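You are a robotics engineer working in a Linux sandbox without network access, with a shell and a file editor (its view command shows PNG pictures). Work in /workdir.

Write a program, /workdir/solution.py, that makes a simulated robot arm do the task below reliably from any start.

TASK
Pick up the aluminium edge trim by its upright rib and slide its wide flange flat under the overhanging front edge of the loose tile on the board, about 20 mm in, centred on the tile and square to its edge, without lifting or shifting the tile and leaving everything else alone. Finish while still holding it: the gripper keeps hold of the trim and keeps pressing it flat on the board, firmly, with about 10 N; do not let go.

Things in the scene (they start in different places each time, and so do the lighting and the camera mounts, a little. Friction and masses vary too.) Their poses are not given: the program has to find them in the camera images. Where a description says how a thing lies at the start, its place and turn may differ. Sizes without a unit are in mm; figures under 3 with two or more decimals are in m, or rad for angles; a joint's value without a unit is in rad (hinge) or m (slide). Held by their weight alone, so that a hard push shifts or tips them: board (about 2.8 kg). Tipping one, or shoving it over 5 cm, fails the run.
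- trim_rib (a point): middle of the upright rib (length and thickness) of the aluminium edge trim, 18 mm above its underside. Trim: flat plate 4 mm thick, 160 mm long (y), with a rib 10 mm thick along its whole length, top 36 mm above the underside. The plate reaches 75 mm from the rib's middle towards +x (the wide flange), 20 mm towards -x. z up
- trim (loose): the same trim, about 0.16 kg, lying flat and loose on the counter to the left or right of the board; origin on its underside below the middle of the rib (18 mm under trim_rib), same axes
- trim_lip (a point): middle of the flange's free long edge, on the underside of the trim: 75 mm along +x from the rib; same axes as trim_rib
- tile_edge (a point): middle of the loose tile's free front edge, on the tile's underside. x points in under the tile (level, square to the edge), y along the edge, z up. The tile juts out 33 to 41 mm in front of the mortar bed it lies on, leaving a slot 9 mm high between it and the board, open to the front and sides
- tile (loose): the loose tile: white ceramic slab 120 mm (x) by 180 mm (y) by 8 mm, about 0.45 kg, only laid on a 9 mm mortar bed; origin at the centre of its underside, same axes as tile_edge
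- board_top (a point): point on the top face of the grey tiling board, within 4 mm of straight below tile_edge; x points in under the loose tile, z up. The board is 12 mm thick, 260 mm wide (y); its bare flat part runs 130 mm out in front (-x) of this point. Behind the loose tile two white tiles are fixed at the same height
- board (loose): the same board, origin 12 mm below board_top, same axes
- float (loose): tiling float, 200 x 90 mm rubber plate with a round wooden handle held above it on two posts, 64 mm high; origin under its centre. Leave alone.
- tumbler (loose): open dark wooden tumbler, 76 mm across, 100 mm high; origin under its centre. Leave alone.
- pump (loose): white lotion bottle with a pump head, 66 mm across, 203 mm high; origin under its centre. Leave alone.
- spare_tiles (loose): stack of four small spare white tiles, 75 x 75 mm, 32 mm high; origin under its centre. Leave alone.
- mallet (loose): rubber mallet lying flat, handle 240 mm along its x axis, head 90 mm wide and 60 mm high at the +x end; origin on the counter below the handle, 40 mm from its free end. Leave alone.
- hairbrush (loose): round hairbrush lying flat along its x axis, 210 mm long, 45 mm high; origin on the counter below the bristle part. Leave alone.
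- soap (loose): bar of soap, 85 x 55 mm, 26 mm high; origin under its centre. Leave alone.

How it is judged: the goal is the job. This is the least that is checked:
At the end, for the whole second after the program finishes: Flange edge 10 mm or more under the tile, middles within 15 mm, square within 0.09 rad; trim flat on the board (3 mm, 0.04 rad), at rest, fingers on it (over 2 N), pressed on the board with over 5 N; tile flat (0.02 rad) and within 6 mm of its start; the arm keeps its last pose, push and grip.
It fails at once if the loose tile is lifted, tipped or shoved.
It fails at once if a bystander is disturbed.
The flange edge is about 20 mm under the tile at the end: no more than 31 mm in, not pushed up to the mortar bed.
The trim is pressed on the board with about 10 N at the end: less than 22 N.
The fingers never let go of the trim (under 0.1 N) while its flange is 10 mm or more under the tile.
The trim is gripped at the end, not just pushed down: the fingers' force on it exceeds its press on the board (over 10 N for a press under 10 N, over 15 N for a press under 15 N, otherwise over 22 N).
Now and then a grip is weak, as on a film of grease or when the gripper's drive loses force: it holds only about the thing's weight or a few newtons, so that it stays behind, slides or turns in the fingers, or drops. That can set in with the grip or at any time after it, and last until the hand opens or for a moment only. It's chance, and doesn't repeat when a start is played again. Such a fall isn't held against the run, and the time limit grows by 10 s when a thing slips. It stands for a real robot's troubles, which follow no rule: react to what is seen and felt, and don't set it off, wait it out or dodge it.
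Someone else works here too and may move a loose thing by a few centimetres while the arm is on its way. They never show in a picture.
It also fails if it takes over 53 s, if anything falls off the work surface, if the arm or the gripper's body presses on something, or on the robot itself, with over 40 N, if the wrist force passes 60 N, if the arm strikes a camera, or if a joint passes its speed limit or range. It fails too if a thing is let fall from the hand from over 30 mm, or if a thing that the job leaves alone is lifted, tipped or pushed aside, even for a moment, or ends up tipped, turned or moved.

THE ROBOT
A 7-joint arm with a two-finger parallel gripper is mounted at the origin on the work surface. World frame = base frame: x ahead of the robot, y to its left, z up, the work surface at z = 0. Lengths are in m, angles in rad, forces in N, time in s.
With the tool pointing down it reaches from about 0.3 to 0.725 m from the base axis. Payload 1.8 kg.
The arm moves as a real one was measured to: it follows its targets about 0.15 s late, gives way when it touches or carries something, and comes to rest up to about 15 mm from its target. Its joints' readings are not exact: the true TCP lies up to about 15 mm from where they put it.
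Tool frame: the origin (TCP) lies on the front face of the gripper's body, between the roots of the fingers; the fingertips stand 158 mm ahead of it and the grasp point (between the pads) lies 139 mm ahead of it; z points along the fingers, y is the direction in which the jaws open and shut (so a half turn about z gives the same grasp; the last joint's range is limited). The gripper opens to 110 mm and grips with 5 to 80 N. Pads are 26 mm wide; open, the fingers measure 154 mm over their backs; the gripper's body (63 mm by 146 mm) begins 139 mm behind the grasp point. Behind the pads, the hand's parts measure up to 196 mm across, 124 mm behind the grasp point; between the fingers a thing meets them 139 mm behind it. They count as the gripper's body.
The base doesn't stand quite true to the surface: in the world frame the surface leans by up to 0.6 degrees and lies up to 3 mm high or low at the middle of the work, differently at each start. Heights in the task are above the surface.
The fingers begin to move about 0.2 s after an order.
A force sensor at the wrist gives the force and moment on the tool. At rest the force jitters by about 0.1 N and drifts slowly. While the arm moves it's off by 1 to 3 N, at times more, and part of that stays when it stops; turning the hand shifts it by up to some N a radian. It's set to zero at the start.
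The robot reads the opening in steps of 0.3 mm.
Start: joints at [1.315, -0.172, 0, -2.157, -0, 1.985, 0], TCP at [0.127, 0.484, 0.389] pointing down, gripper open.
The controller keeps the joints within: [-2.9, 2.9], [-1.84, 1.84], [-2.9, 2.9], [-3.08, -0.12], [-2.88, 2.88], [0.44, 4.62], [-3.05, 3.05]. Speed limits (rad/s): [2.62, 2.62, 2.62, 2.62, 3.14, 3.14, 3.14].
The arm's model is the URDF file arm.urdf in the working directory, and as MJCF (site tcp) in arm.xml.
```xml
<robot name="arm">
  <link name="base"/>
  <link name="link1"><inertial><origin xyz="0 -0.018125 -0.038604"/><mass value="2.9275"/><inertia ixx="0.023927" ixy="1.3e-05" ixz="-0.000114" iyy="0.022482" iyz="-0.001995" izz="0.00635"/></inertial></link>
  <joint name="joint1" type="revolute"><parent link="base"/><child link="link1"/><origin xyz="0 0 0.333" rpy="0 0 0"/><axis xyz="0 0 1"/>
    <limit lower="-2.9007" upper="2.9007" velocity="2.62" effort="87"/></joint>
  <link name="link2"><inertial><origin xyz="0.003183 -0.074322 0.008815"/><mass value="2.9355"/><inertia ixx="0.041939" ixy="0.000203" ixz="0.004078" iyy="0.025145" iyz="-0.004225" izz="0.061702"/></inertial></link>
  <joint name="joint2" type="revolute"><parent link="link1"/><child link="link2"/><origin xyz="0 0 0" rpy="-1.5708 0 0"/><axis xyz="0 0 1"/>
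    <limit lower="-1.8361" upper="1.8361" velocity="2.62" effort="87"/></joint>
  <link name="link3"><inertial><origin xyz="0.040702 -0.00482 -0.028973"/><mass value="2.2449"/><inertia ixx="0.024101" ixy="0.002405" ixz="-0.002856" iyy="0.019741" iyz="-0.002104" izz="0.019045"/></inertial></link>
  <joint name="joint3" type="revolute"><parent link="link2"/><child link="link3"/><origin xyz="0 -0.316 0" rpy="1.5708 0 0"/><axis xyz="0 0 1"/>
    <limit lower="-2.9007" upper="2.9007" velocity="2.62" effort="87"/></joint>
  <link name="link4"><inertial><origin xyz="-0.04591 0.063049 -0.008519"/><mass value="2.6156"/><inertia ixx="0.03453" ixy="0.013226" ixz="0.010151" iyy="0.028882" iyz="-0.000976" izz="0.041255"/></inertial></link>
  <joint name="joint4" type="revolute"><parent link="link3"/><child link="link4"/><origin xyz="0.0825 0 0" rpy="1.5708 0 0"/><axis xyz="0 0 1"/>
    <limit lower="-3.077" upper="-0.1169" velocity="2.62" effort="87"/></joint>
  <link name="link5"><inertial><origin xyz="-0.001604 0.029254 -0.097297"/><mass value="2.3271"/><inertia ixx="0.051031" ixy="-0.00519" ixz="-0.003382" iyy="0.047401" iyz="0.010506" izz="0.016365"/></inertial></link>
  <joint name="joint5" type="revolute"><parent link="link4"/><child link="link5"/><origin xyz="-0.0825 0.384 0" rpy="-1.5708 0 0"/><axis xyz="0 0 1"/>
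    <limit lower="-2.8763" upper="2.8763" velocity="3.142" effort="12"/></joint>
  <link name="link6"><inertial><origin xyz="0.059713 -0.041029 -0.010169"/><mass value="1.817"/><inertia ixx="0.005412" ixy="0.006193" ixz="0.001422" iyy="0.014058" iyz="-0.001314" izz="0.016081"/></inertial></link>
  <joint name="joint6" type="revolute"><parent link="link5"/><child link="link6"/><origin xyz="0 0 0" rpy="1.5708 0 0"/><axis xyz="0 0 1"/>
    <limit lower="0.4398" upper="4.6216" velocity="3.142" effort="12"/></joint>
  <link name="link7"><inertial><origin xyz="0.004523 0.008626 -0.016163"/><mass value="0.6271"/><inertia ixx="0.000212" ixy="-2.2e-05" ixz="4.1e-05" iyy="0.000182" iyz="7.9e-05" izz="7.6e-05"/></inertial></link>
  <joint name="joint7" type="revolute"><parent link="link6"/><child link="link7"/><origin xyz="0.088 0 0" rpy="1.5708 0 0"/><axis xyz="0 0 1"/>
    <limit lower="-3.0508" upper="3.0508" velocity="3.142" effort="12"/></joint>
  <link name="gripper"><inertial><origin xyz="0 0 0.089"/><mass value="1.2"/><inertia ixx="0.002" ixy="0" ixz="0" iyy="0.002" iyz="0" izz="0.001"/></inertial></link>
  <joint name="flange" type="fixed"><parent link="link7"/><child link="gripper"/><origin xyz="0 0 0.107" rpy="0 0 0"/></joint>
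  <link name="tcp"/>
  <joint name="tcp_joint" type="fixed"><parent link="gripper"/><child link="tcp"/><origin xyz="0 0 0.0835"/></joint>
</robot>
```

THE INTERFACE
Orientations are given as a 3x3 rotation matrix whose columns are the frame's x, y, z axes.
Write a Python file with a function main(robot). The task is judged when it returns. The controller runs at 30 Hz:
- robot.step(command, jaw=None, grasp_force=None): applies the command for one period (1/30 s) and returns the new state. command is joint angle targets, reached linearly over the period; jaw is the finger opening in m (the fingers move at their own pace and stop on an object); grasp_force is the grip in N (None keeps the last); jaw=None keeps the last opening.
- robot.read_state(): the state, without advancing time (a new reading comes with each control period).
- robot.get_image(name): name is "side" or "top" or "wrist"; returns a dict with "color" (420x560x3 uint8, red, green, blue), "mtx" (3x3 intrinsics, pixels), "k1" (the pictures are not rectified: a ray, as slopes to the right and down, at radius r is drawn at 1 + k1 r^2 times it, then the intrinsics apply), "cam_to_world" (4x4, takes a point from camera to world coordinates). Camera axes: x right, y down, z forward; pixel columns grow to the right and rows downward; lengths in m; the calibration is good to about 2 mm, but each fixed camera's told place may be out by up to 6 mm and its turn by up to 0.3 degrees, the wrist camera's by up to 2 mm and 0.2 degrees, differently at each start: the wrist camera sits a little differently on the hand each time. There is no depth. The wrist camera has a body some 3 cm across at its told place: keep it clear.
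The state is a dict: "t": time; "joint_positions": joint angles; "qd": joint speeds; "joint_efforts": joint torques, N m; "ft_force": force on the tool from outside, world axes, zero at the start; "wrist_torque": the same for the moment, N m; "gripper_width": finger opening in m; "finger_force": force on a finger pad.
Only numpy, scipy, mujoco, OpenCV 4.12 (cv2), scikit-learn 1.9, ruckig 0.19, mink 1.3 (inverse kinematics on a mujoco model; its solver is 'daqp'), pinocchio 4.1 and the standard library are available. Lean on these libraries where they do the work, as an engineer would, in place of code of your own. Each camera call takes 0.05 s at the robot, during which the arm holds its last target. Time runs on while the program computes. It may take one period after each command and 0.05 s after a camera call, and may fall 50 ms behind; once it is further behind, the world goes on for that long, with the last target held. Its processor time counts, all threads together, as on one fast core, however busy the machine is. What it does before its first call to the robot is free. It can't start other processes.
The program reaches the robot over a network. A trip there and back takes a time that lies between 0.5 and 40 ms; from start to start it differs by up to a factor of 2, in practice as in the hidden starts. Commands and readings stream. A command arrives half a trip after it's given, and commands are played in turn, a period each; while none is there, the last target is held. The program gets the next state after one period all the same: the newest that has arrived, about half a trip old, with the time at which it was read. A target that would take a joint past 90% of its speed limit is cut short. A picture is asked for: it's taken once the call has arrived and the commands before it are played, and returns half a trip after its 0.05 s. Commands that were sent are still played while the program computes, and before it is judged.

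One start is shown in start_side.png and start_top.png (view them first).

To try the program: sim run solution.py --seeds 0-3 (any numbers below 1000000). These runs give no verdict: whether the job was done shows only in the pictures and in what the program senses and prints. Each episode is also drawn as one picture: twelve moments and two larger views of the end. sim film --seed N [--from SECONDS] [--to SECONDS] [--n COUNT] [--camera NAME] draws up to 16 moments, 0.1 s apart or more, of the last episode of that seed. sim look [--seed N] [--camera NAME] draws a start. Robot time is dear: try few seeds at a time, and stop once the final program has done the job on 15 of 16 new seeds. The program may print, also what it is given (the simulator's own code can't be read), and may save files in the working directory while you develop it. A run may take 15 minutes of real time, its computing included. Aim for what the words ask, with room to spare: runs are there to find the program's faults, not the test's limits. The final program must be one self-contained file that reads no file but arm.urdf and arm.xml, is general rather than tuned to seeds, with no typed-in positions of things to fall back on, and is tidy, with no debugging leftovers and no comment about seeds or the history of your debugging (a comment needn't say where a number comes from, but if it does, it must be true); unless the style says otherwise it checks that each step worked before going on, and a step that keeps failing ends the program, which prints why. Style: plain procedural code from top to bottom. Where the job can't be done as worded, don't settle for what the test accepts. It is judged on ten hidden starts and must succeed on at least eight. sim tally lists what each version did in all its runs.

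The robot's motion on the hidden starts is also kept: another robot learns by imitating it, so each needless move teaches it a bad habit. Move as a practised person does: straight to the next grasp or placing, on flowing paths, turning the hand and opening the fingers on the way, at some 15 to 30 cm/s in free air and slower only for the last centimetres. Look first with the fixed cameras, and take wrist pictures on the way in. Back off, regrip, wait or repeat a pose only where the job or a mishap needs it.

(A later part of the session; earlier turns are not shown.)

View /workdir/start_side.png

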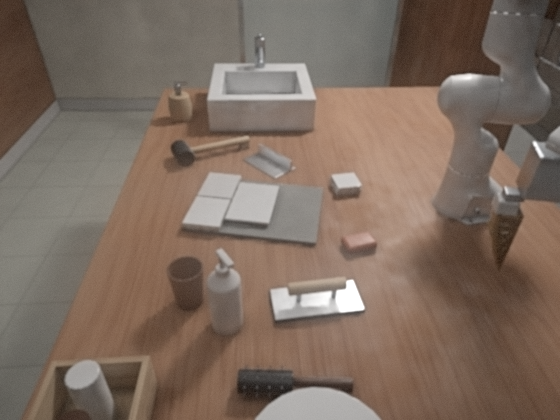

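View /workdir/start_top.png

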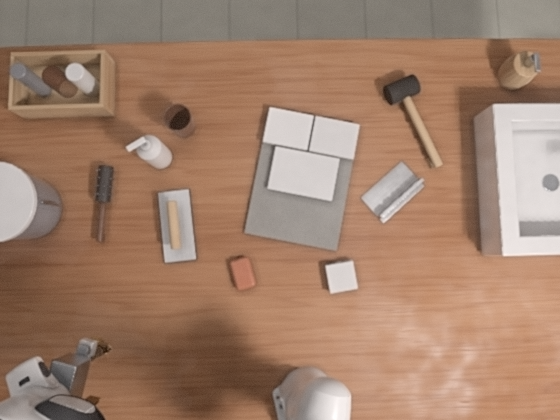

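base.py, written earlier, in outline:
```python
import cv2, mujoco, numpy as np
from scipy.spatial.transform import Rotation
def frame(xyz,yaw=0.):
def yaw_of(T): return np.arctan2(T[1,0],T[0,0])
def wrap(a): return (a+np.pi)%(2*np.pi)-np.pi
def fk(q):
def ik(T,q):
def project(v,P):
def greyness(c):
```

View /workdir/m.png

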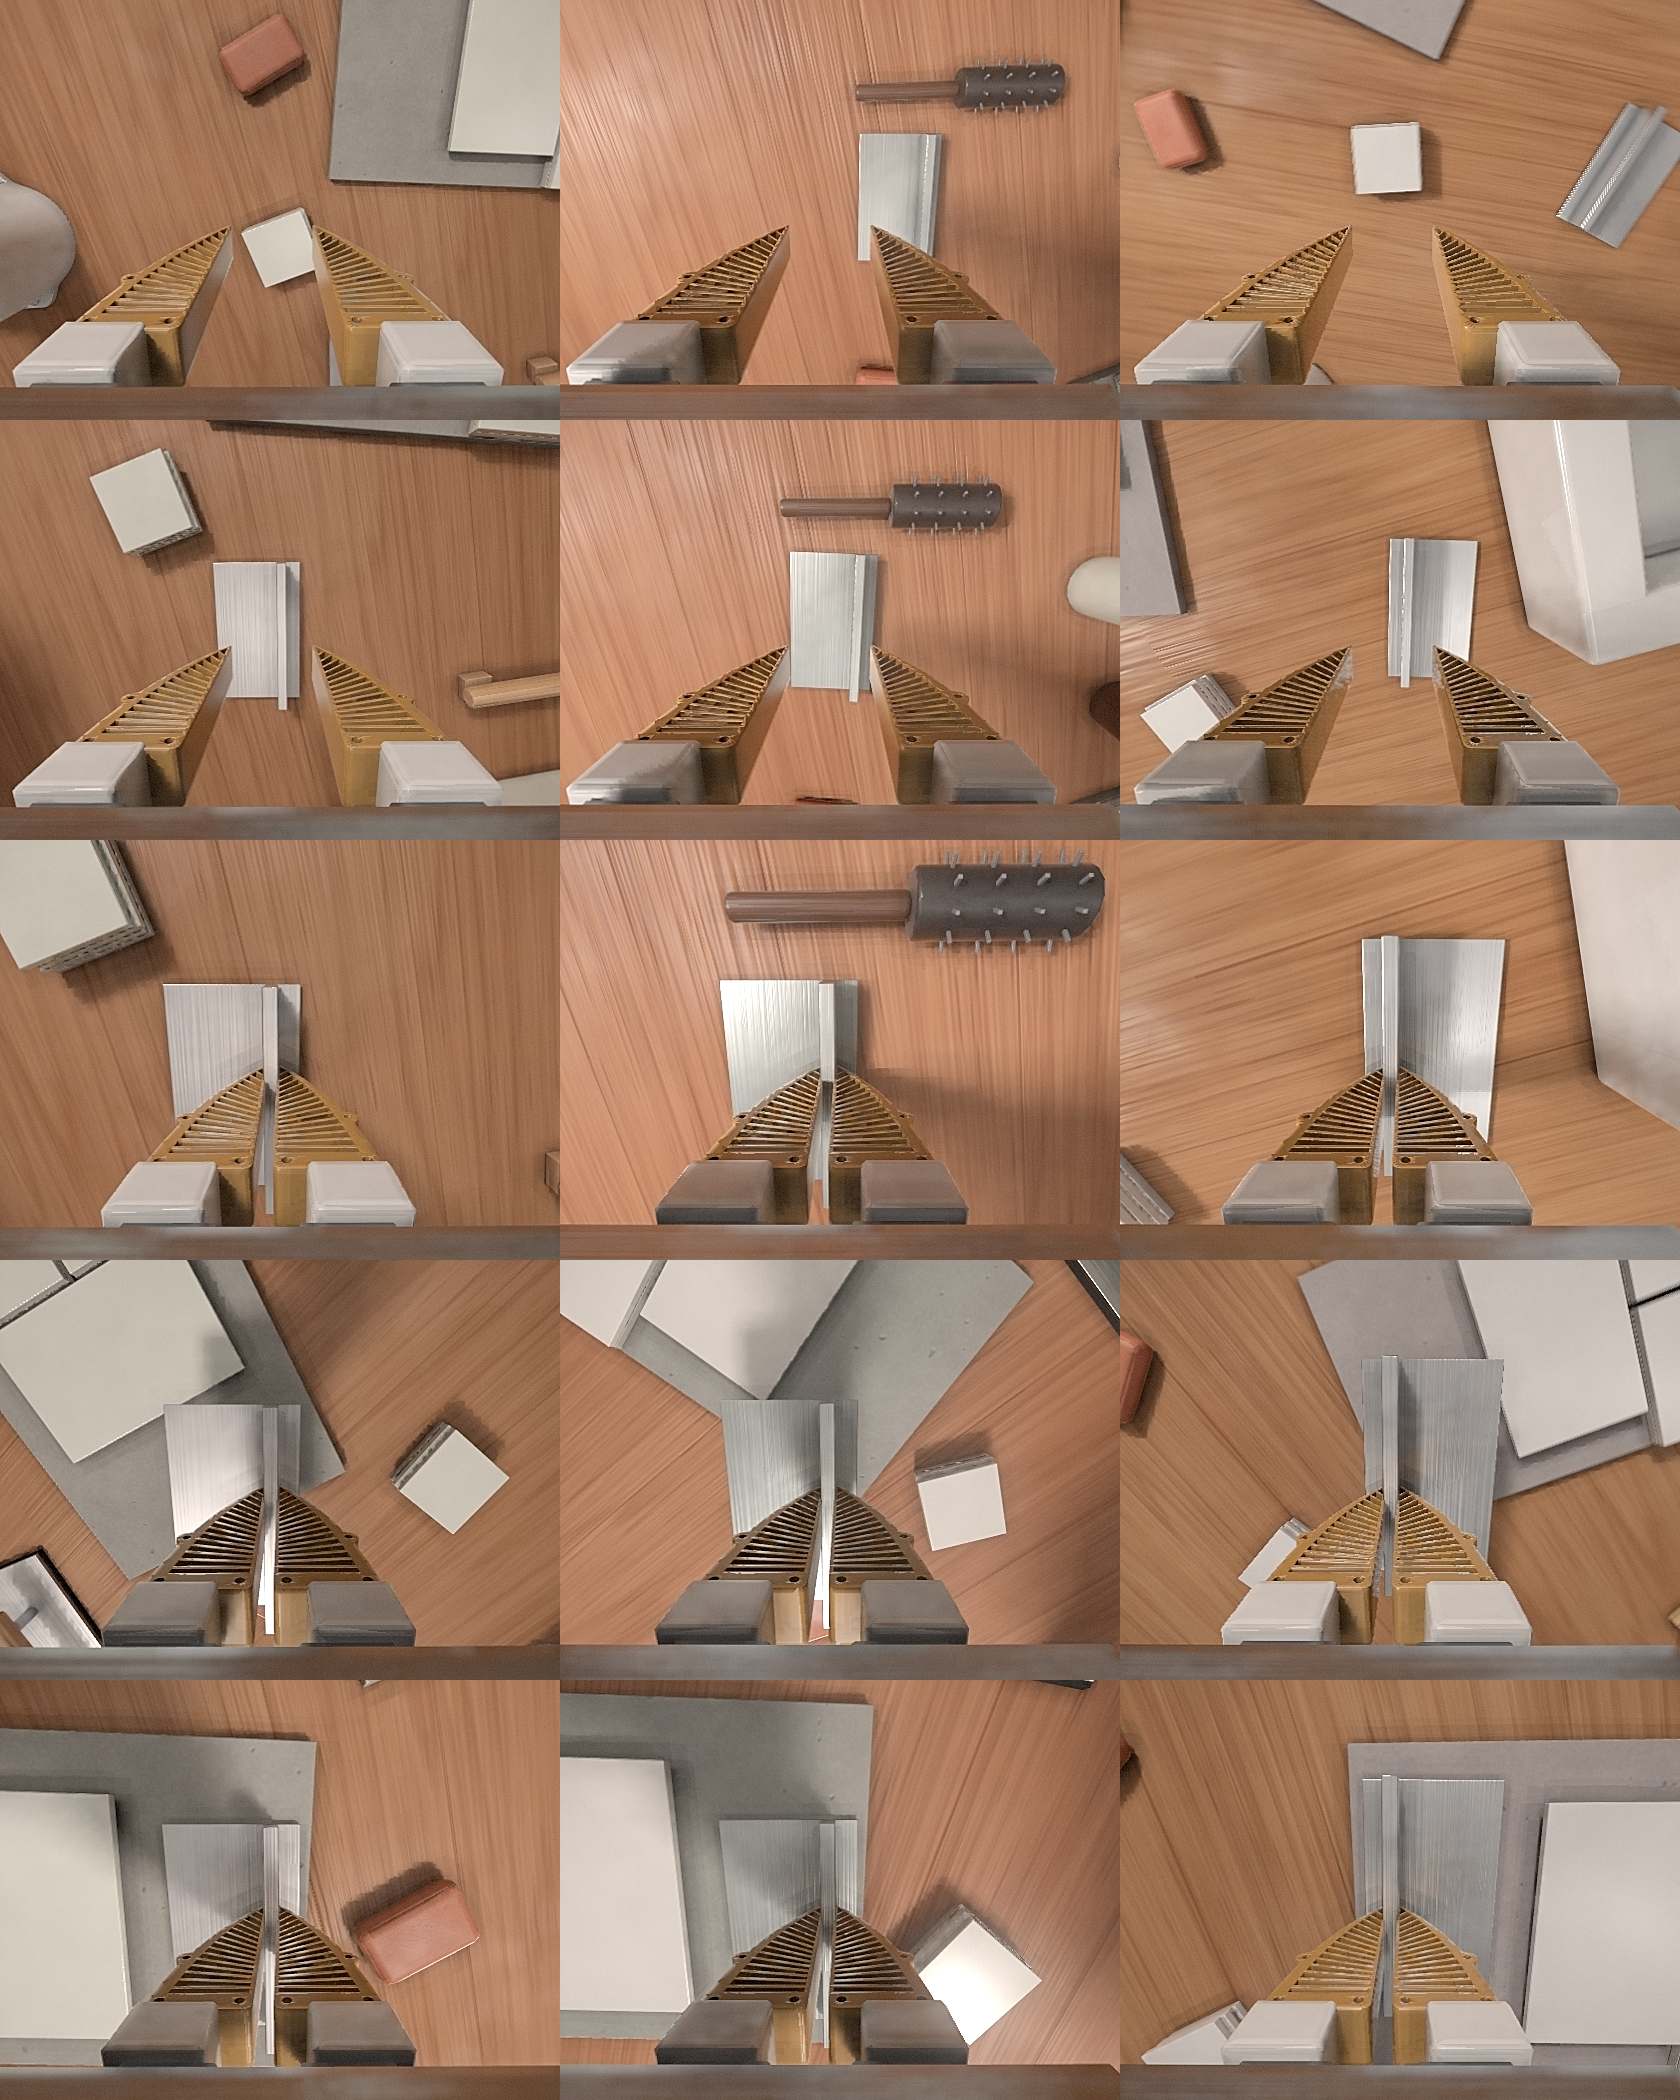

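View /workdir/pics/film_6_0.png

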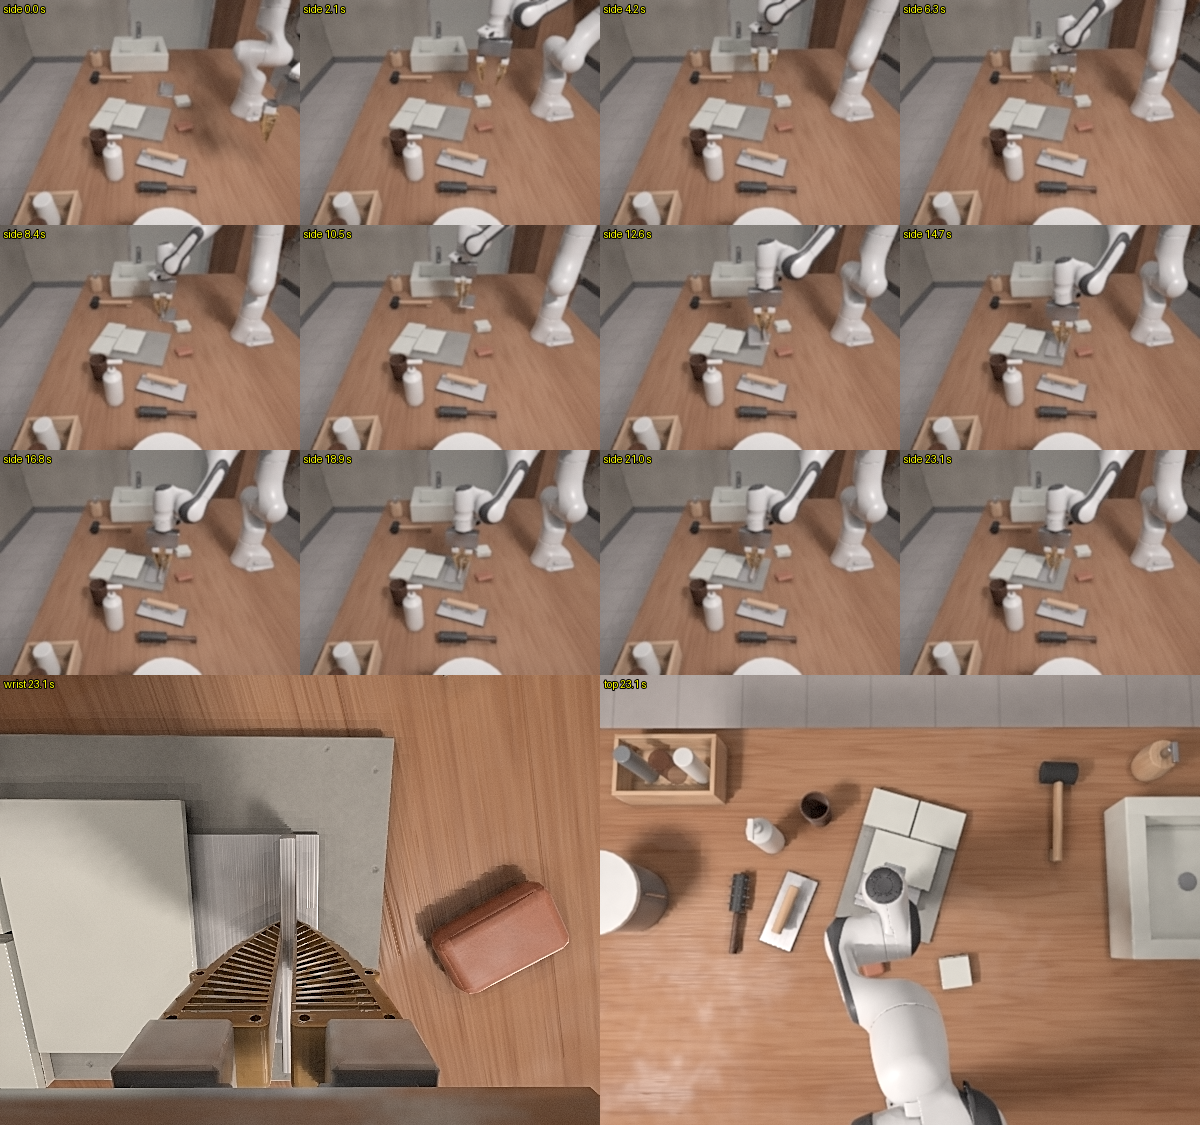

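```bash
cd /workdir; cat > t3.py <<'E'
from base import *
import pickle,glob
np.set_printoptions(precision=3,suppress=True,linewidth=200)
img=np.full((7*220,1800,3),255,np.uint8)
for n,f in enumerate(['3964','3896','3877']):
    L,V=pickle.load(open(f'data/ex_{f}.pkl','rb'))
    q=np.array([l['joint_positions'] for l in L]);c=np.array([l['q'] for l in L]);qd=np.array([l['qd'] for l in L])
    tau=[]
    for l in L:
        H=fk(l['joint_positions']);mujoco.mj_comPos(MODEL,DATA);J=np.zeros((6,7));mujoco.mj_jac(MODEL,DATA,J[:3],J[3:],H[:3,3]+.2415*H[:3,2],MODEL.site_bodyid[0])
        tau.append(J.T@np.r_[l['ft_force'],l['wrist_torque']])
    tau=np.array(tau)
    for j in range(7):
        m=abs(qd[:,j])>.008
        e=(c-q)[:,j]
        if m.sum()>10:
            A=np.c_[qd[m,j],np.sign(qd[m,j]),np.ones(m.sum()),-tau[m,j]];x=np.linalg.lstsq(A,e[m])[0];print(f,j+1,x*1000,np.std(A@x-e[m])*1000)
        for i in range(len(L)):
            cv2.circle(img,(int(n*600+300+np.clip(qd[i,j]*1000,-295,295)),int(j*220+110-np.clip((e[i]-.15*qd[i,j])*3000,-105,105))),1,(0,0,255) if L[i]['tag'] in('slide','press') else (0,0,0),-1)
        cv2.line(img,(0,j*220+110),(1800,j*220+110),(200,200,0))
    for t in ['h2','h3','close','h6','h7','h8']:
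        l=[l for l in L if l['tag']==t][-1];H=fk(l['joint_positions']);print(t,H[2,3].round(4),H[:2,2],l['ft_force'],l['wrist_torque'],1e3*(l['q']-l['joint_positions']).round(4))
cv2.imwrite('m.png',img)
E
python t3.py
```

View /workdir/m.png

```text
3964 1 [153.842   5.145  -8.759  20.705] 9.906701074268144
3964 2 [195.094   7.671  -7.544   8.226] 22.867585582124757
3964 3 [-108.533    8.44    10.883  -23.169] 12.548173661208942
3964 4 [194.921   9.561   0.315  -2.675] 16.59093825376118
3964 5 [110.07   -0.248   5.792  10.413] 1.6195973802522186
3964 6 [128.308  23.157   4.999 -21.292] 16.565923572686305
3964 7 [ 230.35    10.052   43.845 2278.416] 74.15528462198874
h2 0.0661 [ 0.025 -0.008] [-0.126  0.088 -0.118] [-0.082 -0.024  0.002] [-18.7 -12.2  17.4 -10.3   6.9  23.8 -17.4]
h3 0.008 [ 0.025 -0.007] [-0.534  0.407  4.385] [ 0.133  0.355 -0.007] [-18.5   5.9  17.4 -11.1   6.9  42.2 -17.4]
close 0.0097 [ 0.018 -0.003] [-0.069 -0.008  1.025] [-0.154 -0.049 -0.014] [-17.8  -5.   16.9  -9.7   6.9  22.1 -17.4]
h6 0.034 [0.025 0.009] [-0.368 -1.798 -1.41 ] [-0.058 -0.153 -0.003] [ 13.8 -14.4 -12.2  -6.5   6.9  18.3  21.9]
h7 0.0232 [0.014 0.006] [-3.229 -1.64   8.24 ] [-0.222  0.232 -0.029] [ 13.7  20.6 -12.2  -5.9   6.9  41.4  21. ]
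h8 0.0231 [-0.014  0.002] [-3.672 -1.153 11.021] [-0.081  1.109 -0.006] [ -6.6  32.    0.4  22.1   6.9  -3.8 -14.2]
3896 1 [144.693   6.478  -4.016   9.043] 4.152071795279706
3896 2 [153.343  11.244  -8.872  10.91 ] 12.1837830825122
3896 3 [-171.714    2.463   11.661    1.898] 6.3436280711113815
3896 4 [218.371   8.19    1.888  -4.107] 9.20806182044069
3896 6 [146.84   22.195   1.526  -2.969] 13.21533536433513
3896 7 [213.879  14.566  10.658 258.125] 8.988868091493536
h2 0.0663 [0.012 0.016] [ 0.108 -0.027  0.173] [ 0.01  -0.028 -0.004] [-12.  -12.2   9.6 -11.8  -0.   19.8 -16.2]
h3 0.0097 [0.011 0.016] [-1.185 -0.812  6.247] [-0.35   0.234 -0.038] [-12.    8.2   9.6 -11.   -0.   38.4 -16.2]
close 0.0103 [0.007 0.012] [-0.206  0.154  3.351] [-0.083 -0.037 -0.014] [-11.2  -3.2   9.5  -9.9   0.1  20.3 -15.7]
h6 0.0341 [ 0.023 -0.004] [-0.978  0.916 -2.005] [-0.035 -0.117 -0.023] [-16.7 -14.5  17.9  -4.7   0.1  13.7  24.8]
h7 0.0209 [ 0.015 -0.002] [-3.189  1.064  7.067] [0.179 0.318 0.029] [-16.5  17.4  17.9  -6.5   0.1  39.   24.7]
h8 0.021 [-0.009  0.002] [-4.073  0.348  9.624] [-0.024  1.288  0.024] [ 3.8 29.5  3.6 20.3  0.1 -0.  29.7]
3877 1 [155.715  10.219  -7.447  15.173] 17.062782716046613
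3877 2 [202.486   4.907  -4.953   7.086] 30.086320892572136
3877 3 [ 25.399  -1.919  13.181 -11.664] 18.622592904121387
3877 4 [186.83   15.246   3.799   0.409] 21.037145499160392
3877 5 [-73.352   1.231   9.069  54.331] 3.6244785237319515
3877 6 [108.326  22.827   5.094 -10.507] 16.566753665781135
3877 7 [ 146.08    32.09    -1.333 -656.979] 26.230027867274302
h2 0.0662 [ 0.022 -0.005] [-0.278 -0.057  0.01 ] [-0.009 -0.057 -0.001] [-16.5 -12.4  17.8 -10.9  10.6  18.6  21.1]
h3 0.0047 [ 0.021 -0.004] [-1.341  0.833  6.565] [ 0.231  0.396 -0.038] [-16.3  10.5  17.8 -10.   10.3  39.2  18.6]
close 0.0052 [ 0.017 -0.001] [-0.495 -0.463  1.628] [-0.26   0.139 -0.024] [-14.2  -1.8  17.1  -9.    9.7  20.4  17.9]
h6 0.0333 [0.025 0.003] [-0.097 -0.031 -1.906] [-0.077 -0.017 -0.006] [ 13.1 -15.5 -14.2  -8.6   9.7  17.9 -19.4]
h7 0.0206 [0.017 0.002] [-2.434  0.594  7.921] [-0.276  0.339 -0.048] [ 13.   15.5 -14.2  -6.9   9.7  39.1 -19.4]
h8 0.0203 [-0.014  0.006] [-2.853  0.115  9.486] [-0.13   1.094 -0.01 ] [ -2.3  29.6  -1.7  26.9   9.7 -10.9 -21.9]
```

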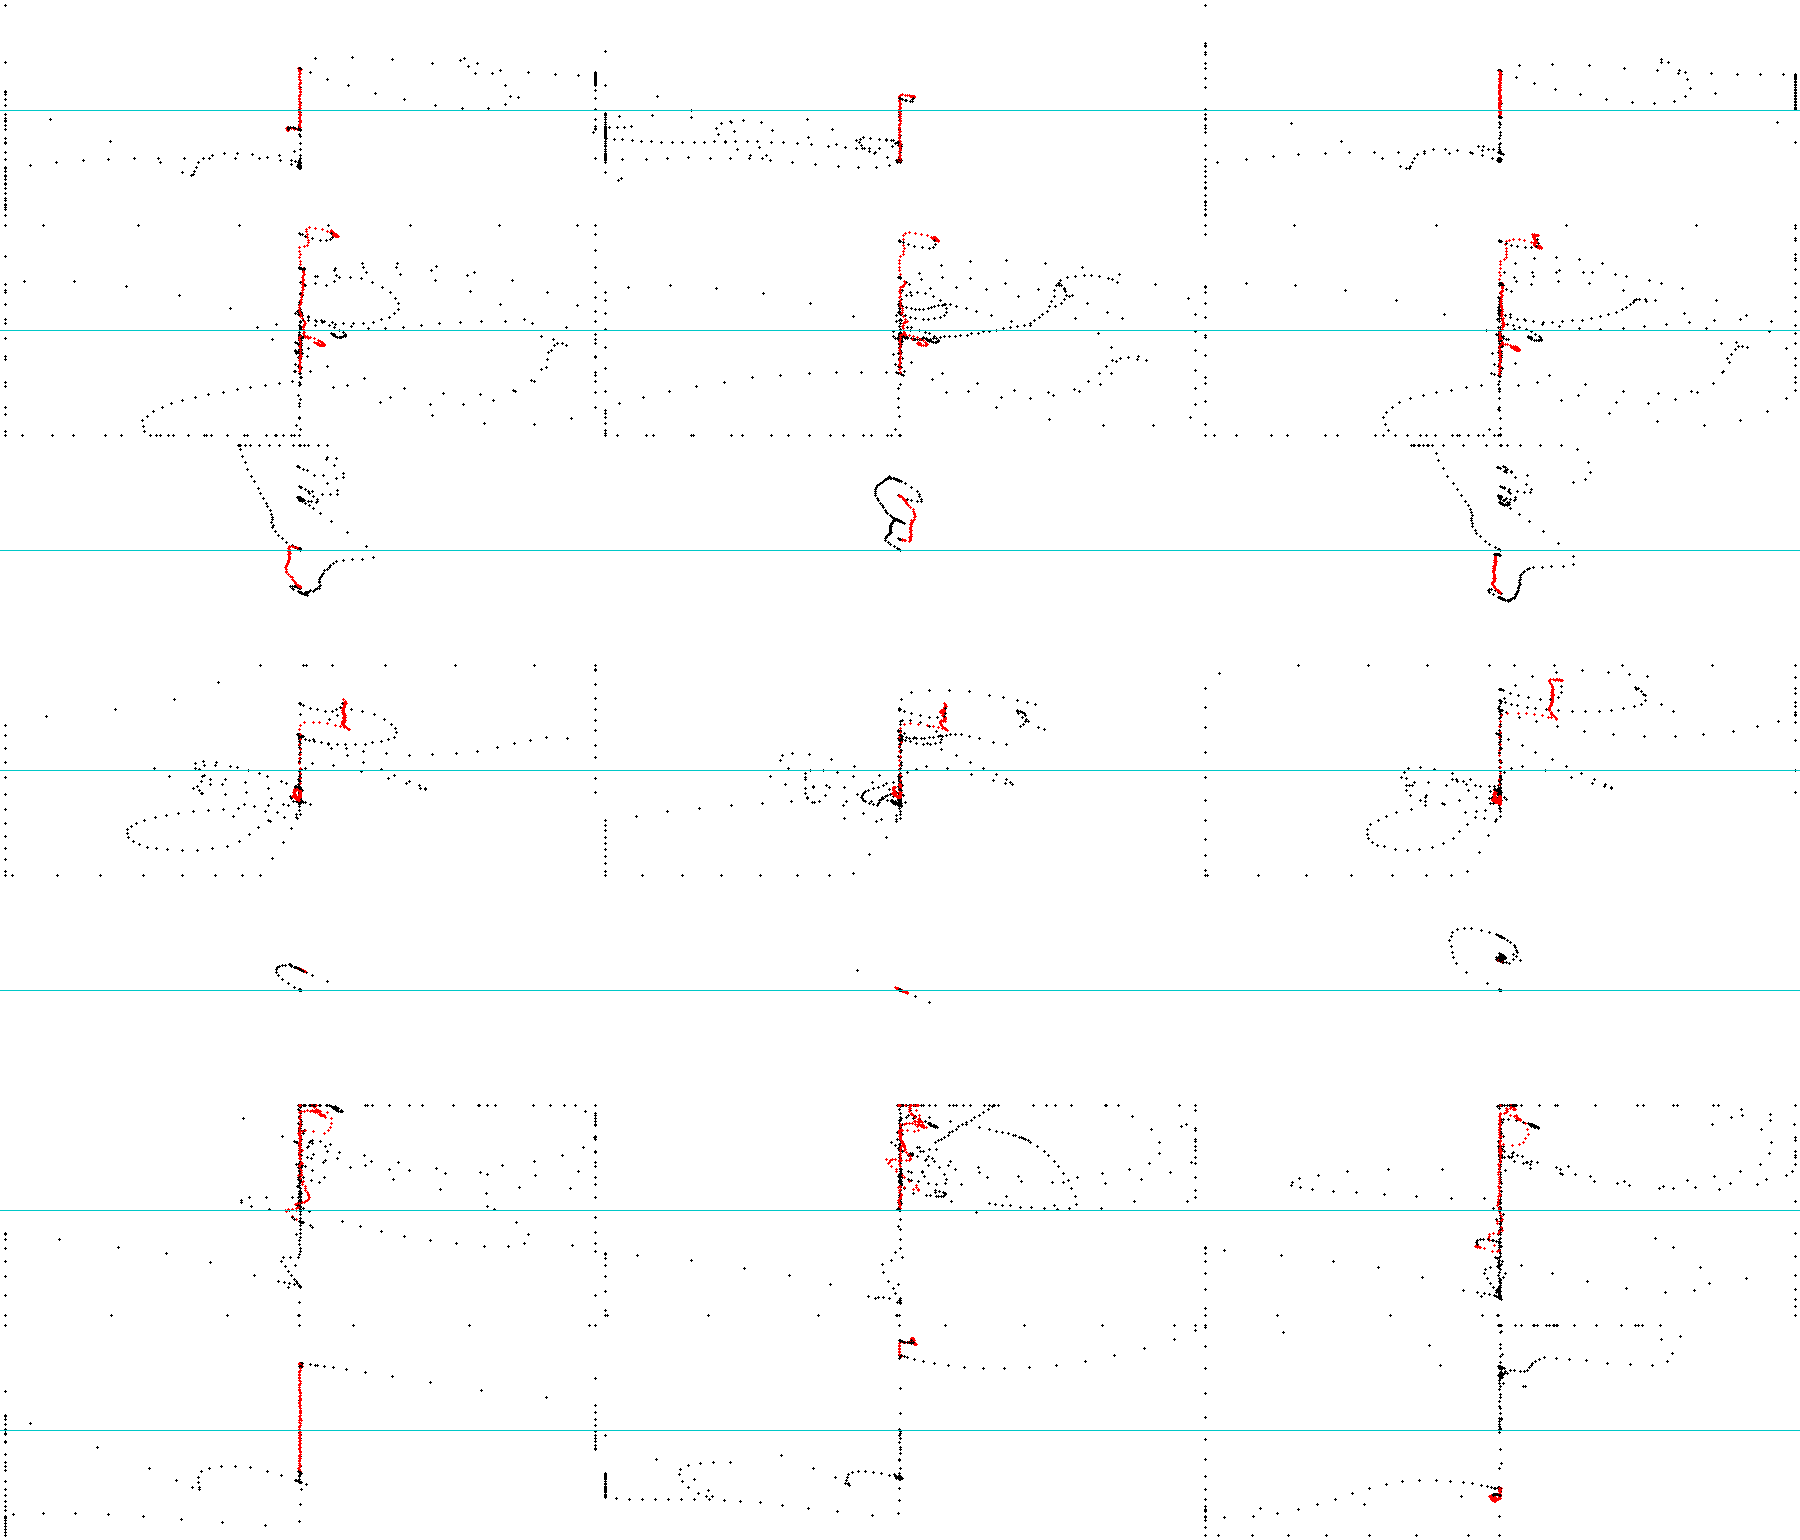

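```bash
cd /workdir; cat > t4.py <<'E'
from base import *
import pickle,glob
np.set_printoptions(precision=2,suppress=True,linewidth=200)
for n,f in enumerate(['3964','3896','3877']):
    L,V=pickle.load(open(f'data/ex_{f}.pkl','rb'))
    i0=[i for i,l in enumerate(L) if l['tag']=='h3'][0]; i1=[i for i,l in enumerate(L) if l['tag']=='h7'][0]
    for l in L[i0-8:i0+2]+L[i0+17:i0+36]+L[i1-50::8]:
        H=fk(l['joint_positions']);R=H[:3,:3]
        print(l['tag'],'%.1f'%(H[2,3]*1e3),(R[2,:2]*1e3).round(),R.T@l['ft_force'],R.T@l['wrist_torque'],'%.1f %.1f'%(l['gripper_width']*1e3,l['finger_force']))
    print()
E
python t4.py
```

```text
touch 10.4 [ 1. 26.] [0.35 0.08 0.5 ] [-0.04  0.07 -0.01] 60.0 0.0
touch 9.9 [ 1. 26.] [0.25 0.05 0.28] [-0.04  0.05 -0.01] 60.0 0.0
touch 9.4 [ 1. 26.] [0.23 0.05 0.05] [-0.04  0.07 -0.01] 60.0 0.0
touch 8.9 [ 1. 26.] [ 0.22  0.11 -0.05] [-0.04  0.06 -0.01] 60.0 0.0
touch 8.4 [ 1. 26.] [0.15 0.27 0.78] [ 0.02  0.06 -0.01] 60.0 0.6
touch 8.1 [ 1. 26.] [0.26 0.25 3.48] [ 0.25 -0.01 -0.01] 60.0 2.0
touch 8.0 [ 1. 26.] [0.25 0.71 4.14] [ 0.37 -0.05 -0.  ] 60.0 2.3
touch 8.0 [ 1. 26.] [0.25 0.75 4.62] [ 0.38 -0.06 -0.01] 60.0 2.1
h3 8.0 [ 1. 26.] [0.31 0.83 4.13] [ 0.36 -0.05 -0.01] 60.0 2.2
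h3 8.0 [ 1. 26.] [0.28 0.81 4.5 ] [ 0.37 -0.06 -0.02] 60.0 2.1
up 8.0 [ 1. 26.] [0.44 0.72 4.35] [ 0.34 -0.04 -0.01] 60.0 2.2
up 8.0 [ 1. 26.] [0.53 0.59 4.24] [ 0.37 -0.06 -0.01] 60.0 2.2
close 8.1 [ 1. 26.] [0.43 0.69 3.79] [ 0.39 -0.07 -0.  ] 60.0 1.9
close 8.1 [ 1. 26.] [0.46 1.01 3.47] [ 0.43 -0.09 -0.01] 60.0 1.6
close 8.2 [ 1. 26.] [0.52 0.85 3.12] [ 0.41 -0.07 -0.  ] 60.0 1.5
close 8.2 [ 1. 26.] [0.47 0.95 3.13] [ 0.41 -0.06 -0.01] 60.0 1.6
close 8.2 [ 1. 26.] [0.44 0.97 3.25] [ 0.41 -0.07 -0.02] 60.0 1.5
close 8.2 [ 1. 26.] [0.49 0.87 2.96] [ 0.42 -0.06 -0.  ] 60.0 1.6
close 8.2 [ 1. 25.] [ 0.58 -1.23  1.26] [-0.73 -0.13  0.02] 55.2 4.8
close 8.5 [ 0. 23.] [-0.24 -0.94  2.46] [-0.24  0.05  0.  ] 45.9 2.6
close 8.6 [-0. 21.] [-0.3  -0.97  1.61] [-0.24  0.11  0.01] 34.0 3.1
close 8.7 [-1. 20.] [ 1.01  7.28 19.24] [ 2.17 -0.19  0.05] 21.5 38.9
close 9.4 [-1. 19.] [-0.6   0.71  3.58] [ 0.22  0.25 -0.  ] 10.6 4.1
close 9.9 [-1. 18.] [-0.26 -0.36 -0.23] [-0.25  0.11 -0.01] 8.0 51.0
close 9.8 [-1. 18.] [ 0.6   0.15 -0.82] [-0.11 -0.01 -0.01] 8.0 51.0
close 9.7 [-1. 18.] [0.2  0.18 0.32] [ 0.    0.11 -0.  ] 8.0 51.0
close 9.7 [-1. 18.] [-0.09  0.03  0.47] [-0.07  0.2  -0.03] 8.0 51.1
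close 9.7 [-1. 18.] [-0.01  0.06  1.09] [-0.1   0.13 -0.01] 8.0 51.1
close 9.7 [-1. 18.] [0.05 0.14 1.36] [-0.1   0.11 -0.01] 8.0 51.1
press 27.7 [ 14. -23.] [ 1.73  0.03 -1.43] [ 0.15 -0.01 -0.03] 8.0 51.0
press 26.2 [ 14. -21.] [ 1.76 -0.23 -0.46] [0.15 0.02 0.01] 8.0 51.1
press 25.5 [ 13. -20.] [ 2.04 -0.51  0.92] [ 0.11  0.02 -0.  ] 8.0 51.2
press 25.1 [ 12. -18.] [ 1.88 -1.26  2.84] [ 0.    0.01 -0.  ] 8.0 51.3
press 24.7 [ 11. -16.] [ 2.02 -1.67  4.65] [-0.07 -0.07 -0.01] 8.0 51.5
press 24.1 [ 11. -15.] [ 2.35 -2.01  6.08] [-0.12 -0.14 -0.02] 8.0 51.8
press 23.6 [ 10. -13.] [ 2.56 -2.63  7.34] [-0.16 -0.22 -0.03] 8.0 52.1
h7 23.2 [  9. -12.] [ 2.44 -2.83  8.17] [-0.16 -0.26 -0.03] 8.0 52.2
h7 23.2 [  9. -12.] [ 2.5  -2.75  8.21] [-0.16 -0.26 -0.02] 8.0 52.2
slide 23.2 [  9. -12.] [ 2.45 -2.84  8.3 ] [-0.19 -0.28 -0.03] 8.0 52.2
slide 23.0 [ 8. -9.] [ 1.65 -2.91  8.24] [-0.19 -0.16 -0.01] 8.0 52.2
slide 22.9 [ 7. -6.] [ 1.9  -2.72  7.68] [-0.21 -0.15 -0.01] 8.0 52.1
slide 22.9 [ 6. -4.] [ 2.17 -2.65  7.94] [-0.28 -0.26 -0.01] 8.0 52.0
slide 23.0 [ 5. -1.] [ 1.75 -2.41  8.64] [-0.33 -0.3  -0.01] 8.0 51.9
slide 23.0 [4. 2.] [ 2.16 -2.85  8.74] [-0.45 -0.34 -0.02] 8.0 51.8
slide 23.0 [2. 4.] [ 2.14 -2.24  8.94] [-0.45 -0.31 -0.  ] 8.0 51.8
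slide 23.1 [1. 7.] [ 2.04 -2.67  9.18] [-0.65 -0.33  0.01] 8.0 51.8
slide 23.1 [-0. 10.] [ 1.93 -2.17  9.31] [-0.61 -0.28  0.02] 8.0 51.8
slide 23.1 [-1. 12.] [ 2.01 -3.4  10.39] [-1.03 -0.3   0.  ] 8.0 51.9
h8 23.1 [-2. 14.] [ 2.17 -2.78 10.79] [-1.05 -0.38 -0.01] 8.0 52.0
h8 23.1 [-2. 14.] [ 2.13 -3.02 11.16] [-1.04 -0.37  0.01] 8.0 52.0

touch 10.1 [-18.   9.] [-0.57  0.59  3.11] [ 0.08  0.2  -0.02] 60.0 1.7
touch 10.1 [-18.   9.] [-1.08  0.74  3.57] [ 0.14  0.31 -0.02] 60.0 1.8
touch 10.1 [-18.   9.] [-0.88  0.62  3.71] [ 0.13  0.28 -0.04] 60.0 1.7
touch 10.1 [-18.   9.] [-0.82  0.68  3.47] [ 0.1   0.26 -0.04] 60.0 1.8
touch 10.1 [-18.   9.] [-0.73  0.68  3.7 ] [ 0.11  0.26 -0.03] 60.0 1.8
touch 10.0 [-18.   9.] [-0.78  0.7   3.97] [ 0.08  0.24 -0.03] 60.0 1.9
touch 10.0 [-18.   9.] [-0.76  0.56  4.18] [ 0.09  0.26 -0.03] 60.0 2.0
touch 9.9 [-18.   9.] [-0.75  0.64  4.68] [ 0.11  0.27 -0.02] 60.0 2.2
h3 9.9 [-18.   8.] [-0.96  0.77  5.19] [ 0.12  0.3  -0.02] 60.0 2.5
h3 9.8 [-18.   8.] [-0.91  0.96  5.7 ] [ 0.14  0.32 -0.02] 60.0 2.7
up 9.7 [-18.   8.] [-1.26  1.06  6.27] [ 0.19  0.43 -0.03] 60.0 3.0
up 9.8 [-18.   8.] [-1.27  1.2   6.09] [ 0.2   0.42 -0.03] 60.0 3.0
close 9.8 [-17.   8.] [-1.27  1.13  5.58] [ 0.22  0.46 -0.03] 60.0 2.7
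close 9.9 [-17.   8.] [-1.26  0.97  4.98] [ 0.24  0.45 -0.02] 60.0 2.4
close 9.9 [-17.   8.] [-0.92  0.94  4.77] [ 0.17  0.37 -0.03] 60.0 2.3
close 9.9 [-17.   8.] [-1.03  0.93  4.73] [ 0.16  0.36 -0.03] 60.0 2.4
close 9.9 [-17.   8.] [-0.93  0.97  4.83] [ 0.17  0.35 -0.02] 60.0 2.3
close 9.9 [-17.   8.] [-1.03  1.01  4.79] [ 0.17  0.36 -0.02] 60.0 2.4
close 10.0 [-16.   7.] [-0.25 -1.09  2.99] [-0.57  0.06 -0.  ] 55.2 1.6
close 10.2 [-14.   6.] [ 0.4  -0.9   1.83] [-0.31 -0.1  -0.  ] 45.9 0.6
close 10.3 [-14.   6.] [ 0.24 -0.62  0.74] [-0.2  -0.04  0.  ] 34.0 0.3
close 10.3 [-13.   5.] [0.62 0.16 0.33] [ 0.26 -0.2  -0.02] 21.2 0.1
close 10.2 [-14.   5.] [0.33 0.28 0.03] [ 0.12 -0.07 -0.01] 10.6 0.1
close 10.2 [-13.   5.] [0.21 0.22 3.62] [-0.1   0.07  0.01] 8.0 50.0
close 10.3 [-13.   5.] [0.09 0.44 4.59] [ 0.01  0.08 -0.01] 7.7 50.0
close 10.3 [-13.   5.] [0.08 0.47 4.11] [0.03 0.06 0.  ] 7.7 50.0
close 10.3 [-13.   5.] [-0.06  0.3   3.85] [-0.08  0.11 -0.01] 7.7 50.0
close 10.3 [-13.   5.] [0.08 0.32 3.56] [-0.03  0.07 -0.01] 7.7 50.0
close 10.3 [-13.   5.] [0.1  0.36 3.51] [-0.03  0.04  0.  ] 7.7 50.0
press 27.2 [-11. -21.] [-1.   -0.62 -1.84] [ 0.09 -0.08 -0.01] 7.7 50.0
press 25.1 [-11. -21.] [-0.74 -0.51 -1.8 ] [ 0.1  -0.07 -0.02] 7.7 50.0
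press 23.0 [-10. -21.] [-1.22 -0.95 -0.44] [ 0.06 -0.05 -0.02] 7.7 50.1
press 22.5 [ -9. -19.] [-1.3  -0.99  0.23] [ 0.08 -0.06 -0.01] 7.7 50.1
press 21.9 [ -8. -16.] [-1.59 -1.57  1.85] [ 0.04 -0.03 -0.01] 7.7 50.1
press 21.5 [ -7. -15.] [-1.63 -2.07  3.99] [-0.09  0.12  0.01] 8.0 50.1
press 21.0 [ -7. -14.] [-1.93 -2.58  5.69] [-0.13  0.21  0.03] 8.0 50.1
h7 20.9 [ -7. -14.] [-2.08 -2.69  6.88] [-0.25  0.26  0.03] 8.0 50.2
h7 20.9 [ -7. -14.] [-2.06 -2.77  6.88] [-0.24  0.26  0.03] 8.0 50.2
slide 20.9 [ -7. -14.] [-2.13 -2.79  6.98] [-0.25  0.28  0.03] 8.0 50.2
slide 20.9 [ -5. -11.] [-1.22 -3.1   7.24] [-0.41  0.1   0.02] 8.0 50.1
slide 21.0 [-4. -9.] [-1.07 -3.27  6.74] [-0.46  0.13  0.02] 8.0 50.1
slide 21.0 [-3. -7.] [-1.13 -3.11  7.2 ] [-0.56  0.26  0.02] 8.0 50.1
slide 21.0 [-2. -5.] [-1.52 -3.42  6.93] [-0.66  0.29  0.02] 7.7 50.1
slide 20.9 [-1. -3.] [-1.22 -3.3   8.08] [-0.78  0.22  0.02] 7.7 50.1
slide 20.9 [ 0. -1.] [-1.47 -3.85  8.45] [-1.15  0.25  0.03] 7.7 50.1
slide 20.9 [1. 2.] [-1.26 -3.56  8.94] [-1.21  0.22  0.02] 8.0 50.1
slide 20.9 [2. 4.] [-1.25 -3.54  9.  ] [-1.16  0.23  0.01] 8.0 50.1
slide 21.0 [3. 7.] [-1.04 -3.7   9.01] [-1.2   0.26  0.03] 8.0 50.1
h8 21.0 [4. 8.] [-1.5  -3.55  9.69] [-1.27  0.34  0.02] 8.0 50.1
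h8 21.0 [4. 8.] [-1.59 -3.49  9.67] [-1.25  0.37  0.03] 8.0 50.1

touch 5.1 [-23.  -2.] [-1.32  0.23  3.79] [ 0.11  0.29 -0.04] 60.0 2.0
touch 5.1 [-23.  -2.] [-1.24  0.19  4.09] [ 0.11  0.3  -0.04] 60.0 1.8
touch 5.1 [-23.  -2.] [-1.14  0.1   3.68] [ 0.08  0.25 -0.02] 60.0 2.0
touch 5.1 [-23.  -2.] [-1.15  0.18  3.95] [ 0.1   0.28 -0.03] 60.0 1.8
touch 5.1 [-23.  -2.] [-1.13  0.25  3.88] [ 0.09  0.24 -0.02] 60.0 2.0
touch 5.0 [-23.  -2.] [-1.13  0.1   4.15] [ 0.09  0.26 -0.02] 60.0 2.0
touch 5.0 [-22.  -2.] [-1.26  0.2   4.45] [ 0.08  0.29 -0.03] 60.0 2.2
touch 4.9 [-22.  -2.] [-1.38  0.23  4.98] [ 0.09  0.3  -0.02] 60.0 2.5
h3 4.9 [-22.  -2.] [-1.36  0.16  5.45] [ 0.09  0.34 -0.04] 60.0 2.7
h3 4.8 [-22.  -2.] [-1.67  0.36  5.97] [ 0.1   0.36 -0.04] 60.0 3.0
up 4.7 [-22.  -2.] [-1.69  0.43  6.53] [ 0.13  0.45 -0.04] 60.0 3.2
up 4.7 [-22.  -2.] [-1.67  0.44  6.37] [ 0.14  0.48 -0.05] 60.0 3.2
close 4.8 [-21.  -3.] [-1.73  0.4   6.01] [ 0.15  0.5  -0.06] 60.0 3.0
close 4.9 [-21.  -3.] [-1.87  0.52  5.39] [ 0.19  0.52 -0.05] 60.0 2.7
close 4.9 [-21.  -3.] [-1.89  0.52  5.31] [ 0.19  0.51 -0.05] 60.0 2.7
close 4.9 [-21.  -3.] [-1.95  0.4   5.28] [ 0.18  0.51 -0.05] 60.0 2.7
close 4.9 [-21.  -3.] [-1.8   0.48  5.31] [ 0.19  0.51 -0.05] 60.0 2.7
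close 4.9 [-21.  -3.] [-1.81  0.5   5.33] [ 0.18  0.52 -0.05] 60.0 2.7
close 5.0 [-20.  -3.] [-0.51 -1.64  3.6 ] [-0.57  0.08 -0.02] 55.2 2.0
close 5.1 [-18.  -4.] [ 0.23 -1.5   2.22] [-0.43 -0.08 -0.  ] 45.9 1.1
close 5.3 [-17.  -4.] [ 0.03 -1.09  1.82] [-0.18 -0.1  -0.01] 34.0 1.0
close 5.3 [-17.  -5.] [ 0.01 -0.89  1.94] [-0.08 -0.05  0.01] 21.2 0.9
close 5.2 [-17.  -4.] [-0.95 -1.36  2.34] [-0.56  0.11 -0.03] 10.6 3.3
close 5.2 [-17.  -4.] [ 0.27 -0.31  1.85] [-0.15 -0.23  0.09] 8.0 50.9
close 5.2 [-16.  -4.] [-0.54 -0.85  2.14] [-0.41  0.18 -0.02] 8.0 50.8
close 5.2 [-16.  -4.] [-0.33 -0.47  1.87] [-0.28  0.09 -0.01] 8.0 50.8
close 5.2 [-16.  -4.] [-0.3  -0.55  1.75] [-0.29  0.07 -0.02] 8.0 50.8
close 5.2 [-16.  -4.] [-0.29 -0.6   1.64] [-0.3   0.05 -0.02] 8.0 50.8
close 5.2 [-16.  -4.] [-0.17 -0.6   1.56] [-0.27  0.05 -0.01] 8.0 50.8
press 25.0 [-9. 25.] [-0.24 -0.12 -1.6 ] [-0.04  0.07 -0.  ] 8.0 50.8
press 23.6 [-9. 24.] [-0.31  0.06 -0.61] [-0.01  0.12 -0.01] 8.0 50.8
press 23.2 [-8. 23.] [0.16 0.66 0.84] [ 0.05  0.1  -0.02] 8.0 50.7
press 22.5 [-8. 21.] [0.25 1.02 2.23] [ 0.1   0.17 -0.03] 8.0 50.8
press 22.0 [-7. 20.] [0.03 1.51 4.05] [ 0.15  0.23 -0.03] 8.0 50.8
press 21.5 [-7. 18.] [-0.03  1.88  5.52] [ 0.18  0.26 -0.04] 8.0 50.9
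press 20.9 [-7. 17.] [0.07 2.32 6.99] [ 0.22  0.3  -0.05] 8.0 51.0
h7 20.6 [-6. 16.] [-0.06  2.59  7.65] [ 0.24  0.35 -0.03] 8.0 51.1
h7 20.6 [-6. 16.] [-0.05  2.61  7.85] [ 0.25  0.36 -0.04] 8.0 51.1
slide 20.6 [-6. 16.] [-0.13  2.62  7.82] [ 0.27  0.36 -0.03] 8.0 51.1
slide 20.4 [-6. 13.] [0.18 2.34 7.36] [ 0.24  0.29 -0.03] 8.0 51.1
slide 20.2 [-5. 10.] [0.21 2.32 7.04] [ 0.26  0.27 -0.04] 8.0 51.0
slide 20.0 [-4.  5.] [-0.03  2.57  7.36] [ 0.3   0.34 -0.06] 8.0 51.0
slide 20.1 [-4.  1.] [-0.18  2.61  7.55] [ 0.44  0.38 -0.05] 8.0 50.9
slide 20.1 [-3. -3.] [-0.21  2.52  7.54] [ 0.55  0.43 -0.03] 8.0 50.8
slide 20.2 [-3. -7.] [-0.35  2.64  8.33] [ 0.62  0.42 -0.02] 8.0 50.8
slide 20.2 [ -2. -11.] [-0.04  2.55  8.99] [0.86 0.41 0.01] 8.0 50.9
slide 20.2 [ -2. -15.] [-0.34  2.8   8.91] [1.05 0.41 0.01] 7.7 51.0
slide 20.3 [ -2. -15.] [-0.48  2.89  9.19] [1.07 0.39 0.01] 7.7 51.0
h8 20.3 [ -2. -15.] [-0.78  2.72  9.73] [1.05 0.39 0.02] 7.7 51.0
h8 20.3 [ -2. -15.] [-0.78  2.72  9.46] [1.03 0.4  0.  ] 7.7 51.0
```

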